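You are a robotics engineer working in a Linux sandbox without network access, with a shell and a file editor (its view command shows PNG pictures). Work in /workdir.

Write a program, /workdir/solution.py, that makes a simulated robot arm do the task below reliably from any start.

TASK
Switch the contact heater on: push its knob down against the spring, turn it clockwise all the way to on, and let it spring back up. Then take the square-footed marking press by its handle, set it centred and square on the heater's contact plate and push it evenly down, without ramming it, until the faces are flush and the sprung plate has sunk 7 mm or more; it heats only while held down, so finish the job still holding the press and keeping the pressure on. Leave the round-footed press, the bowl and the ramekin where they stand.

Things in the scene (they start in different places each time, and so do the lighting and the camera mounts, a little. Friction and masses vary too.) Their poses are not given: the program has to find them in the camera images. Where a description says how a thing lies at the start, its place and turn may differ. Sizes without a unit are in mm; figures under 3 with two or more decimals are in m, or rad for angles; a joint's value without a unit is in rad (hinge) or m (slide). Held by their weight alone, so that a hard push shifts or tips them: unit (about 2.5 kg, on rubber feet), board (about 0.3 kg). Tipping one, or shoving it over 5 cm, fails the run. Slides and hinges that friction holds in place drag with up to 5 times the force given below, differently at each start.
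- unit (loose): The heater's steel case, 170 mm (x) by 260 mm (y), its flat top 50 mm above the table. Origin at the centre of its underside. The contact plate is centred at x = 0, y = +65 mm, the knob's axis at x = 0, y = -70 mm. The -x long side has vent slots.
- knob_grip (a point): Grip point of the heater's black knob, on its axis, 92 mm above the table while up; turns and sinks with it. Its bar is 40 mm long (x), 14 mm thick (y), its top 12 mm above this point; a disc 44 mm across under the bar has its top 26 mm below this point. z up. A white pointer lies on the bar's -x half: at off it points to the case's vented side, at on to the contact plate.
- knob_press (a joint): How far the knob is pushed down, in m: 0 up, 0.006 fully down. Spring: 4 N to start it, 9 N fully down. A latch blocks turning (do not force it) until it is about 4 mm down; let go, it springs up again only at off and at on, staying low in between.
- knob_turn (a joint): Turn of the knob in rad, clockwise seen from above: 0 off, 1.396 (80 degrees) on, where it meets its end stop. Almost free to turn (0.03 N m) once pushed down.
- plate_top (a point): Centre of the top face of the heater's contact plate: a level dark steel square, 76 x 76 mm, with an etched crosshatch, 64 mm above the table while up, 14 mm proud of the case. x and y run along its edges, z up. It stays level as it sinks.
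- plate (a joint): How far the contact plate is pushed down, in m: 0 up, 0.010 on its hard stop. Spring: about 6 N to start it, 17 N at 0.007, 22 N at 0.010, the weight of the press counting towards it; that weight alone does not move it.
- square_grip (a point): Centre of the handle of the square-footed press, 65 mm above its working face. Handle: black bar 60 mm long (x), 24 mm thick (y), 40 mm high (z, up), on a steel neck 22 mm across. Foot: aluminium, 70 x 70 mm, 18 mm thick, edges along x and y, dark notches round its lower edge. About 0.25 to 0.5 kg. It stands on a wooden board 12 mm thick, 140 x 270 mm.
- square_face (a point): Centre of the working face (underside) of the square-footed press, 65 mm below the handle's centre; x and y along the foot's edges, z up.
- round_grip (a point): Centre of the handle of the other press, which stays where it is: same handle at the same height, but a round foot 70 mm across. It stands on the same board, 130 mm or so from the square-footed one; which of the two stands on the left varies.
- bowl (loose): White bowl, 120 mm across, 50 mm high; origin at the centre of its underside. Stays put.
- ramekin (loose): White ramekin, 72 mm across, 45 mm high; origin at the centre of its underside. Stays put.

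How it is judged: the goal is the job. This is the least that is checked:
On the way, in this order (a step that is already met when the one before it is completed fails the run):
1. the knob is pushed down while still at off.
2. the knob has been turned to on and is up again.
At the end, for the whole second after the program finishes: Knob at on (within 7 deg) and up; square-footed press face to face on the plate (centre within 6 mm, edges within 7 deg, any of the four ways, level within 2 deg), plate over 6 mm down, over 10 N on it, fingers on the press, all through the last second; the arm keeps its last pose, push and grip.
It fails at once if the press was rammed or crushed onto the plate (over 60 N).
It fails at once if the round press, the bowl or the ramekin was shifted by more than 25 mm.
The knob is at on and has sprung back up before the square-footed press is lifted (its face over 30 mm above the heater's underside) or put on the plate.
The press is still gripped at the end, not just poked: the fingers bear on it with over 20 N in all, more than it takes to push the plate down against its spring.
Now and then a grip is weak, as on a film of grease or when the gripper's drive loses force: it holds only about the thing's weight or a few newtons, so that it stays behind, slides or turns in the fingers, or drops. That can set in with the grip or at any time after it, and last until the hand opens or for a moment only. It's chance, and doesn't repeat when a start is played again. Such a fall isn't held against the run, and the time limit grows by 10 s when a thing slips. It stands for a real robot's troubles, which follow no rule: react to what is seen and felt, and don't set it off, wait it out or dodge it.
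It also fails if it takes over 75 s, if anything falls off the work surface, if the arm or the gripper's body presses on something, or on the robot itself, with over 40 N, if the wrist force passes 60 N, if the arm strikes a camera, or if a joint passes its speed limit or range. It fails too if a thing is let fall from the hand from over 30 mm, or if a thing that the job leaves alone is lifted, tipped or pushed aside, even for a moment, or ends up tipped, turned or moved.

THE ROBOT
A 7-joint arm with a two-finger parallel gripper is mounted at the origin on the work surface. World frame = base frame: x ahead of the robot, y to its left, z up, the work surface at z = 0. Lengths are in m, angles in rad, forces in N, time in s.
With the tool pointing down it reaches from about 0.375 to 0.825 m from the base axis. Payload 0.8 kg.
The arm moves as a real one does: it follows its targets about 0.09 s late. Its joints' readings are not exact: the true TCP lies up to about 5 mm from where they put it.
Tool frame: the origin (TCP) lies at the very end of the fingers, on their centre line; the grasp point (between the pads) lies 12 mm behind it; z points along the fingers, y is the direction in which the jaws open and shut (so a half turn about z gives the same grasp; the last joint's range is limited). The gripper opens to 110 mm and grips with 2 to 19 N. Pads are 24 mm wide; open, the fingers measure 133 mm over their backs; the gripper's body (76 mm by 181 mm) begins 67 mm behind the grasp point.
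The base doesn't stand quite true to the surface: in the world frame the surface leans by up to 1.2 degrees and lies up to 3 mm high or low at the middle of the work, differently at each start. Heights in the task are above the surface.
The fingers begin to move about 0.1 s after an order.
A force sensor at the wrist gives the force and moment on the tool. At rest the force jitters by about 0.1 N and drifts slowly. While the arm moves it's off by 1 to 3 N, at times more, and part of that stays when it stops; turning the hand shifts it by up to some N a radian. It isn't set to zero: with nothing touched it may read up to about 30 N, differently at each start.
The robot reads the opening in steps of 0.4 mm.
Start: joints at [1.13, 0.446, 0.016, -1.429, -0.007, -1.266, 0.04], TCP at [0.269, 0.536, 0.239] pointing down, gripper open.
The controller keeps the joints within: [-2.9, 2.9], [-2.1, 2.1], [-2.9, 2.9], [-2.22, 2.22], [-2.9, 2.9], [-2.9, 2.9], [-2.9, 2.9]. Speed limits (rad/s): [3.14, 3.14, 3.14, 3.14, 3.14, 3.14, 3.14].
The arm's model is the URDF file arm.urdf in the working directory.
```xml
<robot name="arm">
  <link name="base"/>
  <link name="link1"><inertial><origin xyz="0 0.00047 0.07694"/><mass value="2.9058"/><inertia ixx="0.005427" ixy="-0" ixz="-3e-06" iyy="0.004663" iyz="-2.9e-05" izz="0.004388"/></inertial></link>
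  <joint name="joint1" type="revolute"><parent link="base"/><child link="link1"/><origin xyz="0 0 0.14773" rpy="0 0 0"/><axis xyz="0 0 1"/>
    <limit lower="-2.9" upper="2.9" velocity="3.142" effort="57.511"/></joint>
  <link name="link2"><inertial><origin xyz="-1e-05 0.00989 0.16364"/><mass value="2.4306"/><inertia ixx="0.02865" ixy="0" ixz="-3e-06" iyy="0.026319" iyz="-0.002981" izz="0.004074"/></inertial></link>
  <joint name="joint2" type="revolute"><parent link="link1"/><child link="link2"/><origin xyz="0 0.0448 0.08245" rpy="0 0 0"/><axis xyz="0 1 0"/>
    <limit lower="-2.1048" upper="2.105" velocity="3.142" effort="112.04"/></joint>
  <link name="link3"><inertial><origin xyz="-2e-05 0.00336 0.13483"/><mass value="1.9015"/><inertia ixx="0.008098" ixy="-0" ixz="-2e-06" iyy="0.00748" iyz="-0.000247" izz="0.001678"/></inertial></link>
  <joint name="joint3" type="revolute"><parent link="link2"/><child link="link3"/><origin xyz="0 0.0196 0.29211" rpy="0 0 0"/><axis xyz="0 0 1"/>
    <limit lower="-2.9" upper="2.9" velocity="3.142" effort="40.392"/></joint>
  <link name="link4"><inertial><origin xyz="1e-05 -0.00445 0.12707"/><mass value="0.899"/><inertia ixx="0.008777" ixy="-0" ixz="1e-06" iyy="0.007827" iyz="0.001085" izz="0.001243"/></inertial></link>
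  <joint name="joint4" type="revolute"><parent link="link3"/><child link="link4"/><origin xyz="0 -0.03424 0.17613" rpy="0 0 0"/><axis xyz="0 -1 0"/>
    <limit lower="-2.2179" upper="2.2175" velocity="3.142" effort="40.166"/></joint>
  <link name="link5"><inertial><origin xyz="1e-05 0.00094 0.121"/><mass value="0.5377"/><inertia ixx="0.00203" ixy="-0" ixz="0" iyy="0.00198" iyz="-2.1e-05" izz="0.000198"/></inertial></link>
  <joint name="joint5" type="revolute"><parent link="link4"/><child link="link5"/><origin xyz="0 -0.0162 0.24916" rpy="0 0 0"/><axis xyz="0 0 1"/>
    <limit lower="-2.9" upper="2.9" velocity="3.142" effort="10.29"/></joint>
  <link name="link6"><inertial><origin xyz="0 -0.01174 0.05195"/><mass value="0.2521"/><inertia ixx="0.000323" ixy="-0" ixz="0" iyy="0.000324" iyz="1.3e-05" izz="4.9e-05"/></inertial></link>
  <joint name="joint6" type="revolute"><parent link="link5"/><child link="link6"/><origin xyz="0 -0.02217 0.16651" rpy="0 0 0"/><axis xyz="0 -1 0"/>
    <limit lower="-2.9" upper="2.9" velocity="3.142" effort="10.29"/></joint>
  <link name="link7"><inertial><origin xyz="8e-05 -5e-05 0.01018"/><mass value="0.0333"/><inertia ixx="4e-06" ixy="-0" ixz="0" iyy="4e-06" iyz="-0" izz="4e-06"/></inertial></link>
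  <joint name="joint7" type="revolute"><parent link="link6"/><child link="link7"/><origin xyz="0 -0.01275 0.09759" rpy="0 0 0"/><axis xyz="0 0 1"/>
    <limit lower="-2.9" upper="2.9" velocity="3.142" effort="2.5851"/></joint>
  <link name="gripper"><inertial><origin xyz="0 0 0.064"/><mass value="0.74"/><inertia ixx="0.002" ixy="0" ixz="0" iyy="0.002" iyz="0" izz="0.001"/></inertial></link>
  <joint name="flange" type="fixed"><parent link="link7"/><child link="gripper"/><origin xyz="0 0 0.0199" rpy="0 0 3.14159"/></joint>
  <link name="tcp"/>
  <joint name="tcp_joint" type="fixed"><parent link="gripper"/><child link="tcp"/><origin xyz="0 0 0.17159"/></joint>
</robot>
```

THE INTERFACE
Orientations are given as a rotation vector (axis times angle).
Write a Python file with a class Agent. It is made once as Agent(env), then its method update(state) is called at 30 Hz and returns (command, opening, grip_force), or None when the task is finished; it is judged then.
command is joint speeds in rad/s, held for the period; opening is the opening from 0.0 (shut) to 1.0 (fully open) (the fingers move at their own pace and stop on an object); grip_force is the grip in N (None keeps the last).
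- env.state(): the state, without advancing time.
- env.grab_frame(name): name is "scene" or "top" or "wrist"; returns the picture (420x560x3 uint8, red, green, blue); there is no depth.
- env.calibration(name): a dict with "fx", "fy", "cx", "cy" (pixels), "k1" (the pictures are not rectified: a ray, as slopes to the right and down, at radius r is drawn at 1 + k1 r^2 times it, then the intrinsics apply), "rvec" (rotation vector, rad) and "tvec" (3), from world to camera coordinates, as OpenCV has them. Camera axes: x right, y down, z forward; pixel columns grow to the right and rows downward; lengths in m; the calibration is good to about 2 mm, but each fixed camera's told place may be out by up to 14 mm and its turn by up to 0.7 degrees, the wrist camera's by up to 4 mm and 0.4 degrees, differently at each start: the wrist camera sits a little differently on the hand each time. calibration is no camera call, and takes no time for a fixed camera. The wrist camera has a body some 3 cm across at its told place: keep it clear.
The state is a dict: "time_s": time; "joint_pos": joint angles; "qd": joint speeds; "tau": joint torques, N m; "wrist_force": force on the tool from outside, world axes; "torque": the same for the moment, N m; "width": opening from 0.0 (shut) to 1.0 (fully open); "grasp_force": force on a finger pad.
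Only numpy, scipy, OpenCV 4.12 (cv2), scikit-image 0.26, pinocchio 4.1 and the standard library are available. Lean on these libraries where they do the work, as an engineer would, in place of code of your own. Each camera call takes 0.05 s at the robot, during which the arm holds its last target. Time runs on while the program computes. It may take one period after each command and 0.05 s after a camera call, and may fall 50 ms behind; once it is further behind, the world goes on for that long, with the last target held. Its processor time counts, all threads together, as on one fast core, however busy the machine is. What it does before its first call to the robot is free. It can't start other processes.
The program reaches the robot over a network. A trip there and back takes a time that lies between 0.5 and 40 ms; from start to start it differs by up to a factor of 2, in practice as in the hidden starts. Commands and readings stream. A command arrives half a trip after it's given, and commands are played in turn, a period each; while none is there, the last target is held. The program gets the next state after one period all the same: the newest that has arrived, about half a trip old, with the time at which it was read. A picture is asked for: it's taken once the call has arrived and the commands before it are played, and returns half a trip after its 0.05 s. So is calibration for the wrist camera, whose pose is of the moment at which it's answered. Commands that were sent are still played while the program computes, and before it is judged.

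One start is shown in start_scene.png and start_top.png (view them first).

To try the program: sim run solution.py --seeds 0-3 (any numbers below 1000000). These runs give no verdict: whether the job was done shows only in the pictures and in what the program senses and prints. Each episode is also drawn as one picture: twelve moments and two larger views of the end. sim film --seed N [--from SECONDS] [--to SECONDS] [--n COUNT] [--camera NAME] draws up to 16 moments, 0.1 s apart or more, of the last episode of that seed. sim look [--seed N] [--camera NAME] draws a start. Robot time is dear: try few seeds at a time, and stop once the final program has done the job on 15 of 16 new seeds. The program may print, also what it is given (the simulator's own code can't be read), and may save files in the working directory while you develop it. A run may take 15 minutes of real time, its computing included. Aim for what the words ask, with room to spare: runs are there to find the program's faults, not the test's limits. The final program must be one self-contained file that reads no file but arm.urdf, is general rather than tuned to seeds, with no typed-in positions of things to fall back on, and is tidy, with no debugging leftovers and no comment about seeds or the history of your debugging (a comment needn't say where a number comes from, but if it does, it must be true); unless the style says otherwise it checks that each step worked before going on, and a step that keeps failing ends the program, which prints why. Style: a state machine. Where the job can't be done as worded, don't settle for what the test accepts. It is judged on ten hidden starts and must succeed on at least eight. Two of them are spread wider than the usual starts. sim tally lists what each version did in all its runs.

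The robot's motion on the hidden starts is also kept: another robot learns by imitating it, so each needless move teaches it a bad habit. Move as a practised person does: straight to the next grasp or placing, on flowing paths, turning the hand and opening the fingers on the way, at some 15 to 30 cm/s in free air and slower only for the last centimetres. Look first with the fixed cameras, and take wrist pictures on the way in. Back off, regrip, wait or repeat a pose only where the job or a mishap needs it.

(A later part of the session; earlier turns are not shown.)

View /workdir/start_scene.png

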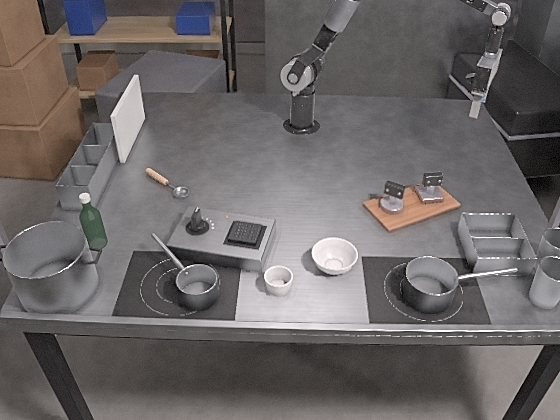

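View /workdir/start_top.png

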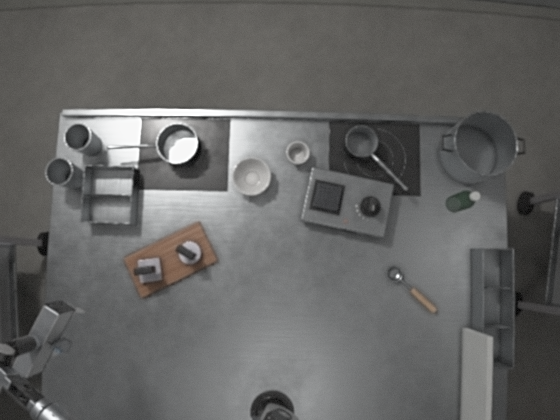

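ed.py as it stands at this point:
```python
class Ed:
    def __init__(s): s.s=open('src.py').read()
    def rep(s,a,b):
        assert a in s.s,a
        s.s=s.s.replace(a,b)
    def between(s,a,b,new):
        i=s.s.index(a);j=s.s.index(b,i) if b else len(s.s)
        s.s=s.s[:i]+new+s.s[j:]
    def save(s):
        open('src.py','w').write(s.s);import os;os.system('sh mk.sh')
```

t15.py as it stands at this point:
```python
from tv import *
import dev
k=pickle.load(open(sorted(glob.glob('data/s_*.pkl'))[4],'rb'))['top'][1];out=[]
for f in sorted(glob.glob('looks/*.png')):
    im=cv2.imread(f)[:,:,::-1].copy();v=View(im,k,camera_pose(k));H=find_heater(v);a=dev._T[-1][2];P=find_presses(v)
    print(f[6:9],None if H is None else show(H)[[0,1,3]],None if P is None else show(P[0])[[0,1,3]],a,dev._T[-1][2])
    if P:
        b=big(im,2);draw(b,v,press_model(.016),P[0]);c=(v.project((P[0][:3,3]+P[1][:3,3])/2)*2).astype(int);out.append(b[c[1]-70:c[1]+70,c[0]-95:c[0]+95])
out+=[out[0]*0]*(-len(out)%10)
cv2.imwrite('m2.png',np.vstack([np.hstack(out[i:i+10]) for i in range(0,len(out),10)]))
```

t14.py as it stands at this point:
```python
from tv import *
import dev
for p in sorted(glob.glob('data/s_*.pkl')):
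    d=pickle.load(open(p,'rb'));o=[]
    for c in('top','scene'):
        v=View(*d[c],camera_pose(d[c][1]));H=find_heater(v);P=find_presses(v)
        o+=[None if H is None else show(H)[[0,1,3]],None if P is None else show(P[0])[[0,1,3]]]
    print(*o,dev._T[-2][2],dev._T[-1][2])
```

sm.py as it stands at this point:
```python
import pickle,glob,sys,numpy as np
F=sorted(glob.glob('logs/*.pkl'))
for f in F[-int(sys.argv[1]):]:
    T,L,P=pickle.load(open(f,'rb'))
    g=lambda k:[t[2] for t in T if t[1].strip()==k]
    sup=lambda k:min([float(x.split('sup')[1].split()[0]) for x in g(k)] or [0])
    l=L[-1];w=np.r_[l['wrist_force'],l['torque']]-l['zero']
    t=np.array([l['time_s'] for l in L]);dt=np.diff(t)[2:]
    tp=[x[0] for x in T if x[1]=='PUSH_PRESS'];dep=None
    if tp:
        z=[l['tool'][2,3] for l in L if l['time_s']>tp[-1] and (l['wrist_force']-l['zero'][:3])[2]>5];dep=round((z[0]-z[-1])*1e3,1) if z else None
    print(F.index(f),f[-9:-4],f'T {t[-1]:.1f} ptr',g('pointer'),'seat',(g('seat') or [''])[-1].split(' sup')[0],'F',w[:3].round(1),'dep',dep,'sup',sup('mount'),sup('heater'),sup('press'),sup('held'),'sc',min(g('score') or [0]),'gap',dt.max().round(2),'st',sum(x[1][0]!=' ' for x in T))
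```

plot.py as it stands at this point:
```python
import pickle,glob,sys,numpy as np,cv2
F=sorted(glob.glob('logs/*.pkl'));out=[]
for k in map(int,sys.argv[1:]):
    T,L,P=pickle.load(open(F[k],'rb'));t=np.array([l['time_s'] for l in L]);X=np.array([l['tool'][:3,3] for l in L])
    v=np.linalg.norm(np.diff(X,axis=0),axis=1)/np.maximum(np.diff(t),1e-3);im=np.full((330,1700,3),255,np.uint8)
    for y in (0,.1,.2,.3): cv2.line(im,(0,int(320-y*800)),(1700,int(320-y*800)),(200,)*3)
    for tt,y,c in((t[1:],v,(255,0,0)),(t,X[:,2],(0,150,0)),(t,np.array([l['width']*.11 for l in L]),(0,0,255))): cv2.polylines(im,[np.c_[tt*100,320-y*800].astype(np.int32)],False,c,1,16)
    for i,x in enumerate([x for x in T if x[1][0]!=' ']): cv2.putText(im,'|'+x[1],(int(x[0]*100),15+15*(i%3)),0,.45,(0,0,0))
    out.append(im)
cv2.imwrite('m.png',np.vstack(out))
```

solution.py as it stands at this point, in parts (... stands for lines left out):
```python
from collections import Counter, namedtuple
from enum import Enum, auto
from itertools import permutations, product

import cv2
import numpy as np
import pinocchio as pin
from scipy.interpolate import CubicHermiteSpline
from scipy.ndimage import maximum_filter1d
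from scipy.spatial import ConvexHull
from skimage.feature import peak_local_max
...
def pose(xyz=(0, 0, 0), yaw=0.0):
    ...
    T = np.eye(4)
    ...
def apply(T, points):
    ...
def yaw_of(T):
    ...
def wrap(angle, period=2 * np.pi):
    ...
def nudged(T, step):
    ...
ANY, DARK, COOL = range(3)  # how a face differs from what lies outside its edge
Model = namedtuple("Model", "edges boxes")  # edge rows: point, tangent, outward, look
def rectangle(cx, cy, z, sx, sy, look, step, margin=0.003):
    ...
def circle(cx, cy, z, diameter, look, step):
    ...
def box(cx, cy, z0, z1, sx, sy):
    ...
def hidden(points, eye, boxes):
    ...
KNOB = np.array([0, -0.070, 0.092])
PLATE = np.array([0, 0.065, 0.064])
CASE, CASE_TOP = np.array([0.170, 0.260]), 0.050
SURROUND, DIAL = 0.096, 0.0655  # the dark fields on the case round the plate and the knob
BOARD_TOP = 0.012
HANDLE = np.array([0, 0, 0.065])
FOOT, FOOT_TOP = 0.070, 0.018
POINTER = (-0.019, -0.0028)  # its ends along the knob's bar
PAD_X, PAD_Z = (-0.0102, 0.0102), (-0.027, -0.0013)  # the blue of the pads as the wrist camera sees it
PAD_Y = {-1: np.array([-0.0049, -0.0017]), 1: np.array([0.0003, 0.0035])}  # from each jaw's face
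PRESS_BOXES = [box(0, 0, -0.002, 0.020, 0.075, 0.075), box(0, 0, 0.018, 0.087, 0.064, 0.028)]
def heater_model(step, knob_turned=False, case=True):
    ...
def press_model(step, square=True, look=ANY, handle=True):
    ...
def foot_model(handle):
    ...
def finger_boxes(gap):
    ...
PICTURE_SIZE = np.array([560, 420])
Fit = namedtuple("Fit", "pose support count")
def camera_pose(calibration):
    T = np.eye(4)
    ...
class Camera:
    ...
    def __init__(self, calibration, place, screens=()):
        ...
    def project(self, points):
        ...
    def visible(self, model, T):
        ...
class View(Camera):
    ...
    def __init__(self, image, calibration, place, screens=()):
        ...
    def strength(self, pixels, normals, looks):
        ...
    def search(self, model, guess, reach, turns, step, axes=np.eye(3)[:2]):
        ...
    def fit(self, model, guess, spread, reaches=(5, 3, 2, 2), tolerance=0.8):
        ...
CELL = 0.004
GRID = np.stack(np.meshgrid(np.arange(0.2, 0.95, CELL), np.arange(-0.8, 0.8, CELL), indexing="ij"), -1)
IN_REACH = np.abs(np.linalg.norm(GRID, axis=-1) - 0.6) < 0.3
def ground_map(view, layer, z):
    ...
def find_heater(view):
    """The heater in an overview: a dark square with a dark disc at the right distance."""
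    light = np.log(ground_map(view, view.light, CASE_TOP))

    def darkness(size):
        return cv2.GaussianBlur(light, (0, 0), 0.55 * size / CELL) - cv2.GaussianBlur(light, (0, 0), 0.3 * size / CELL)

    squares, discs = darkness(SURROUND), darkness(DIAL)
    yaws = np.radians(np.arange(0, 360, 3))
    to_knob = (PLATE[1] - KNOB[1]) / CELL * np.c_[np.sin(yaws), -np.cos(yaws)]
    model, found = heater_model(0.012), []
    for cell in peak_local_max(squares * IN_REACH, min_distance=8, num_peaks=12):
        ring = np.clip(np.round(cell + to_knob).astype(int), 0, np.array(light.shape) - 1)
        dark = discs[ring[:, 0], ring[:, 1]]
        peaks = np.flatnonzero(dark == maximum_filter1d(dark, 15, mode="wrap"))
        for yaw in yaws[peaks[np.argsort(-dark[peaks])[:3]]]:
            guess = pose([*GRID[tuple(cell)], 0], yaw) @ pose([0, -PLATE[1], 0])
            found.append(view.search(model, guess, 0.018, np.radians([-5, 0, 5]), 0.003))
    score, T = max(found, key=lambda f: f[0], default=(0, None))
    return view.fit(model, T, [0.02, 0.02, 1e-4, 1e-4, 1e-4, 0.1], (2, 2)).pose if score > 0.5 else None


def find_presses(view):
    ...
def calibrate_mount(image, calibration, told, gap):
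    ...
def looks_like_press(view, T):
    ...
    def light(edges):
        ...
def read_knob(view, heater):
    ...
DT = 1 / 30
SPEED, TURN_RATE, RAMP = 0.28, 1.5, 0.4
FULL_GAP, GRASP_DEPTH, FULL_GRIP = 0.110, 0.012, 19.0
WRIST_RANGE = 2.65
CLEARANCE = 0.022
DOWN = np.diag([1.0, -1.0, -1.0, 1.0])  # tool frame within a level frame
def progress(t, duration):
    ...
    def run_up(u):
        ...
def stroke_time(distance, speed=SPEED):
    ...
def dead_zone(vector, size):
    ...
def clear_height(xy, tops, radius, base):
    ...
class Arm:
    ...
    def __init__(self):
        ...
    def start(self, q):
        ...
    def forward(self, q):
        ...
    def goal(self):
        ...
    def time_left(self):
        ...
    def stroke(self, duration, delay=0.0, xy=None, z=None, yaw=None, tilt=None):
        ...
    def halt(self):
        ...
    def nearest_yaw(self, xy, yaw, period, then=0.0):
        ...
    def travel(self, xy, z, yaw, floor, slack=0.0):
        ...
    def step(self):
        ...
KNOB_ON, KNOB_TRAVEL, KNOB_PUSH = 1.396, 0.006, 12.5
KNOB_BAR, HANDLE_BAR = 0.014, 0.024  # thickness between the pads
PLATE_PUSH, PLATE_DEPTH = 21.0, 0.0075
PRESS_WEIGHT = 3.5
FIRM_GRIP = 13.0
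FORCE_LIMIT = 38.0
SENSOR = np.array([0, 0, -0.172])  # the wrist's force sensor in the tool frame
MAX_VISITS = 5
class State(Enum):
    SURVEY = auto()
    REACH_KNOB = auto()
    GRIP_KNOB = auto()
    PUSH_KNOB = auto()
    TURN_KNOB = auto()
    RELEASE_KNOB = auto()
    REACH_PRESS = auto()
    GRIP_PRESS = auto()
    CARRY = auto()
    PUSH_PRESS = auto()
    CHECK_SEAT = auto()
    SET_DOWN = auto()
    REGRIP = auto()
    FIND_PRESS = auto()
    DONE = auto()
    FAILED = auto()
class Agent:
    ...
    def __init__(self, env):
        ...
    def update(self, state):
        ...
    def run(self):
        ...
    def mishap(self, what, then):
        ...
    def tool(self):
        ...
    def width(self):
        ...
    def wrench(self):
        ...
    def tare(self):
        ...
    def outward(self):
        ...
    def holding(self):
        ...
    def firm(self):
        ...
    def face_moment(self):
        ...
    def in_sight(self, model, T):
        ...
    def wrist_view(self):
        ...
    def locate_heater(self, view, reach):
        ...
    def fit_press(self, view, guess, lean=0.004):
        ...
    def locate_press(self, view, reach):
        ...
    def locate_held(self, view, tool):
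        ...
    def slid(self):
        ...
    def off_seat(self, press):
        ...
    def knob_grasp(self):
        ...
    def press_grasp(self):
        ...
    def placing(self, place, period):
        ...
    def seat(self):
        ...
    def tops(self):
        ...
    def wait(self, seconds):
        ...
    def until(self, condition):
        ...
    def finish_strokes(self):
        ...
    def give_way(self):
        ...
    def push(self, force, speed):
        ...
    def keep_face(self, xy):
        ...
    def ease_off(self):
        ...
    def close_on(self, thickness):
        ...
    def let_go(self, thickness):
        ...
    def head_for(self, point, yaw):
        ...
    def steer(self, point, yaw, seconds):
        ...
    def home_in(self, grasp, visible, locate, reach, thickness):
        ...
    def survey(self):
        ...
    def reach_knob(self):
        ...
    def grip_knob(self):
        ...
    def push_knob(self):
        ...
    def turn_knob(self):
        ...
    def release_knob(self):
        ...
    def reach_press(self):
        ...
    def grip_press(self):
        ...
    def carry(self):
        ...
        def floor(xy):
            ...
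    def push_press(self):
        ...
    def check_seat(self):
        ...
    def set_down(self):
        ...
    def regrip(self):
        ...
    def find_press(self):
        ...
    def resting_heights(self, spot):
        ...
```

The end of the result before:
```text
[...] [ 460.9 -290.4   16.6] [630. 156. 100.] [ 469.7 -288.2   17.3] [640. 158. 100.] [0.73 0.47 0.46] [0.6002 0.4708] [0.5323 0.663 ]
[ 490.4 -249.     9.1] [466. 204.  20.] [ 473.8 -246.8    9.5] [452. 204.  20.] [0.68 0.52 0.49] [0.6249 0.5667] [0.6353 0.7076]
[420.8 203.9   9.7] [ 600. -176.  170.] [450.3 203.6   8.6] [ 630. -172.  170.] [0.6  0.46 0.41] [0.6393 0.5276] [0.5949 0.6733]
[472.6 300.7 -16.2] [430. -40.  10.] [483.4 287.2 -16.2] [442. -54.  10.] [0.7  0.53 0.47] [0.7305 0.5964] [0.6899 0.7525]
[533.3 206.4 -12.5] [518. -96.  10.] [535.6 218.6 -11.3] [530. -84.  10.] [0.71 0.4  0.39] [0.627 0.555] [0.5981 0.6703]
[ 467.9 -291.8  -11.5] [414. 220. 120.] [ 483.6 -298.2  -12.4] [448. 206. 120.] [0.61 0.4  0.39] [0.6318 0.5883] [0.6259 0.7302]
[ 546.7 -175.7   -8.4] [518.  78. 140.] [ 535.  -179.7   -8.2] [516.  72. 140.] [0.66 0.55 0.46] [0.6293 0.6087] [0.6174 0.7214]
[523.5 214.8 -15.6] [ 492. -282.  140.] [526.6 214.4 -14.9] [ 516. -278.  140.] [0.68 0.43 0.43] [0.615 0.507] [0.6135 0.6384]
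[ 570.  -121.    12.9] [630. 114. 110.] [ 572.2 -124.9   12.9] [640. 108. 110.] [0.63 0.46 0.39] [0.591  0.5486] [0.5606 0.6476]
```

```bash
cd /workdir; python - <<'E'
from ed import Ed
e=Ed()
e.between("    squares, discs = darkness","    trace('coarse heater'",'''    def guesses(blobs, part, partners, partner):
        """Poses with one part on a dark blob, turned so that the other lies on something dark too."""
        yaws = np.radians(np.arange(0, 360, 3))
        offsets = (part[1] - partner[1]) / CELL * np.c_[np.sin(yaws), -np.cos(yaws)]
        for cell in peak_local_max(blobs * IN_REACH, min_distance=8, num_peaks=10):
            ring = np.clip(np.round(cell + offsets).astype(int), 0, np.array(light.shape) - 1)
            dark = partners[ring[:, 0], ring[:, 1]]
            peaks = np.flatnonzero(dark == maximum_filter1d(dark, 15, mode="wrap"))
            for yaw in yaws[peaks[np.argsort(-dark[peaks])[:3]]]:
                yield pose([*GRID[tuple(cell)], 0], yaw) @ pose([0, -part[1], 0])

    squares, discs, model = darkness(SURROUND), darkness(DIAL), heater_model(0.012)
    found = [view.search(model, guess, 0.018, np.radians([-5, 0, 5]), 0.003)
             for guess in chain(guesses(squares, PLATE, discs, KNOB), guesses(discs, KNOB, squares, PLATE))]
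''')
e.rep("import permutations","import chain, permutations")
e.save()
E
time python t15.py > o.txt; grep 'None\|^510' o.txt; grep -o '\] \[0\.[0-9 .]*\] \[' o.txt| sort | sed -n '1,3p'; python t14.py | cut -c1-110 | head -4; sim run dev.py --seeds 20-23,510 | grep -v drawn; python sm.py 5; python plot.py -1 -2 -3 -4
```

View /workdir/m.png

```text
510 [567.1 283.7  -3.9] [ 526. -190.  100.] [0.67 0.34 0.32] [0.6716 0.6079] [0.5982 0.6706]
] [0.62 0.62 0.41] [
] [0.63 0.63 0.43] [
] [0.64 0.64 0.35] [
[473.  223.8 -17.1] [ 666. -146.    0.] [422.7 232.5 -17. ] [ 636. -144.    0.] [0.65 0.64 0.46] [0.6641 0.512
[ 584.1 -167.6   15.4] [498. 196.  90.] [ 611.9 -186.8   16. ] [530. 176. 100.] [0.74 0.74 0.46] [0.6514 0.526
[459.2 194.5 -14.3] [ 484. -168.   70.] [442.7 202.1 -13.4] [ 490. -158.   70.] [0.65 0.65 0.47] [0.6541 0.526
[ 490.8 -305.8    2.9] [524.  64. 170.] [ 504.3 -295.4    2.6] [544.  68. 170.] [0.6  0.59 0.46] [0.6064 0.534
seed 20: ran (17.28 s, 0.12 s of it while the program computed)
  peaks (forces smoothed over 0.04 s; joint_speed as a share of its limit): {'wrist_N': 20.03, 'joint_speed': 0.39}
  printed:
    done: the press is held down on the plate
    logs/1799219703048325400.pkl
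seed 21: ran (15.85 s, 0.12 s of it while the program computed)
  peaks (forces smoothed over 0.04 s; joint_speed as a share of its limit): {'wrist_N': 22.41, 'joint_speed': 0.39}
  printed:
    done: the press is held down on the plate
    logs/1799219703195304559.pkl
seed 22: ran (17.12 s, 0.12 s of it while the program computed)
  peaks (forces smoothed over 0.04 s; joint_speed as a share of its limit): {'wrist_N': 19.14, 'joint_speed': 0.39}
  printed:
    done: the press is held down on the plate
    logs/1799219703086330724.pkl
seed 23: ran (13.85 s, 0.09 s of it while the program computed)
  peaks (forces smoothed over 0.04 s; joint_speed as a share of its limit): {'wrist_N': 22.69, 'joint_speed': 0.39}
  printed:
    done: the press is held down on the plate
    logs/1799219703043640726.pkl
seed 510: ran (15.16 s, 0.1 s of it while the program computed)
  peaks (forces smoothed over 0.04 s; joint_speed as a share of its limit): {'wrist_N': 20.54, 'joint_speed': 0.39}
  printed:
    done: the press is held down on the plate
    logs/1799219758960721097.pkl
5 run
24 40726 T 12.6 ptr ['80.0 0.0 0.8735'] seat [0.1, -0.4, -13.2, 90.1, -0.7, -0.2] F [ 2.9  3.2 21.5] dep 9.7 sup 0.94 1.0 1.0 0.87 sc 0.6282 gap 0.09 st 11
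25 25400 T 16.0 ptr ['77.0 0.0 0.7948'] seat [0.8, -0.8, -14.0, 89.5, -0.0, -0.3] F [ 2.9 -1.1 20.8] dep 9.2 sup 0.98 1.0 1.0 0.75 sc 0.5077 gap 0.09 st 11
26 30724 T 15.8 ptr ['84.0 0.0 0.8096'] seat [0.7, -0.9, -14.2, 0.2, -0.4, 0.3] F [ 3.7 -1.4 21.5] dep 9.3 sup 0.95 0.98 1.0 0.71 sc 0.6672 gap 0.09 st 11
27 04559 T 14.6 ptr ['86.0 -0.001 0.7909'] seat [-0.0, -0.4, -15.7, 90.2, -1.1, 0.3] F [ 2.7  2.2 21.1] dep 9.7 sup 0.86 0.93 1.0 0.62 sc 0.6249 gap 0.09 st 11
28 21097 T 13.9 ptr ['80.0 0.001 0.9952'] seat [0.4, 0.3, -12.7, 90.2, -0.6, -0.3] F [ 3.6  2.  21.4] dep 9.7 sup 0.86 0.98 0.92 0.84 sc 0.5913 gap 0.09 st 11

real	0m44.391s
user	0m42.528s
sys	0m0.682s
```

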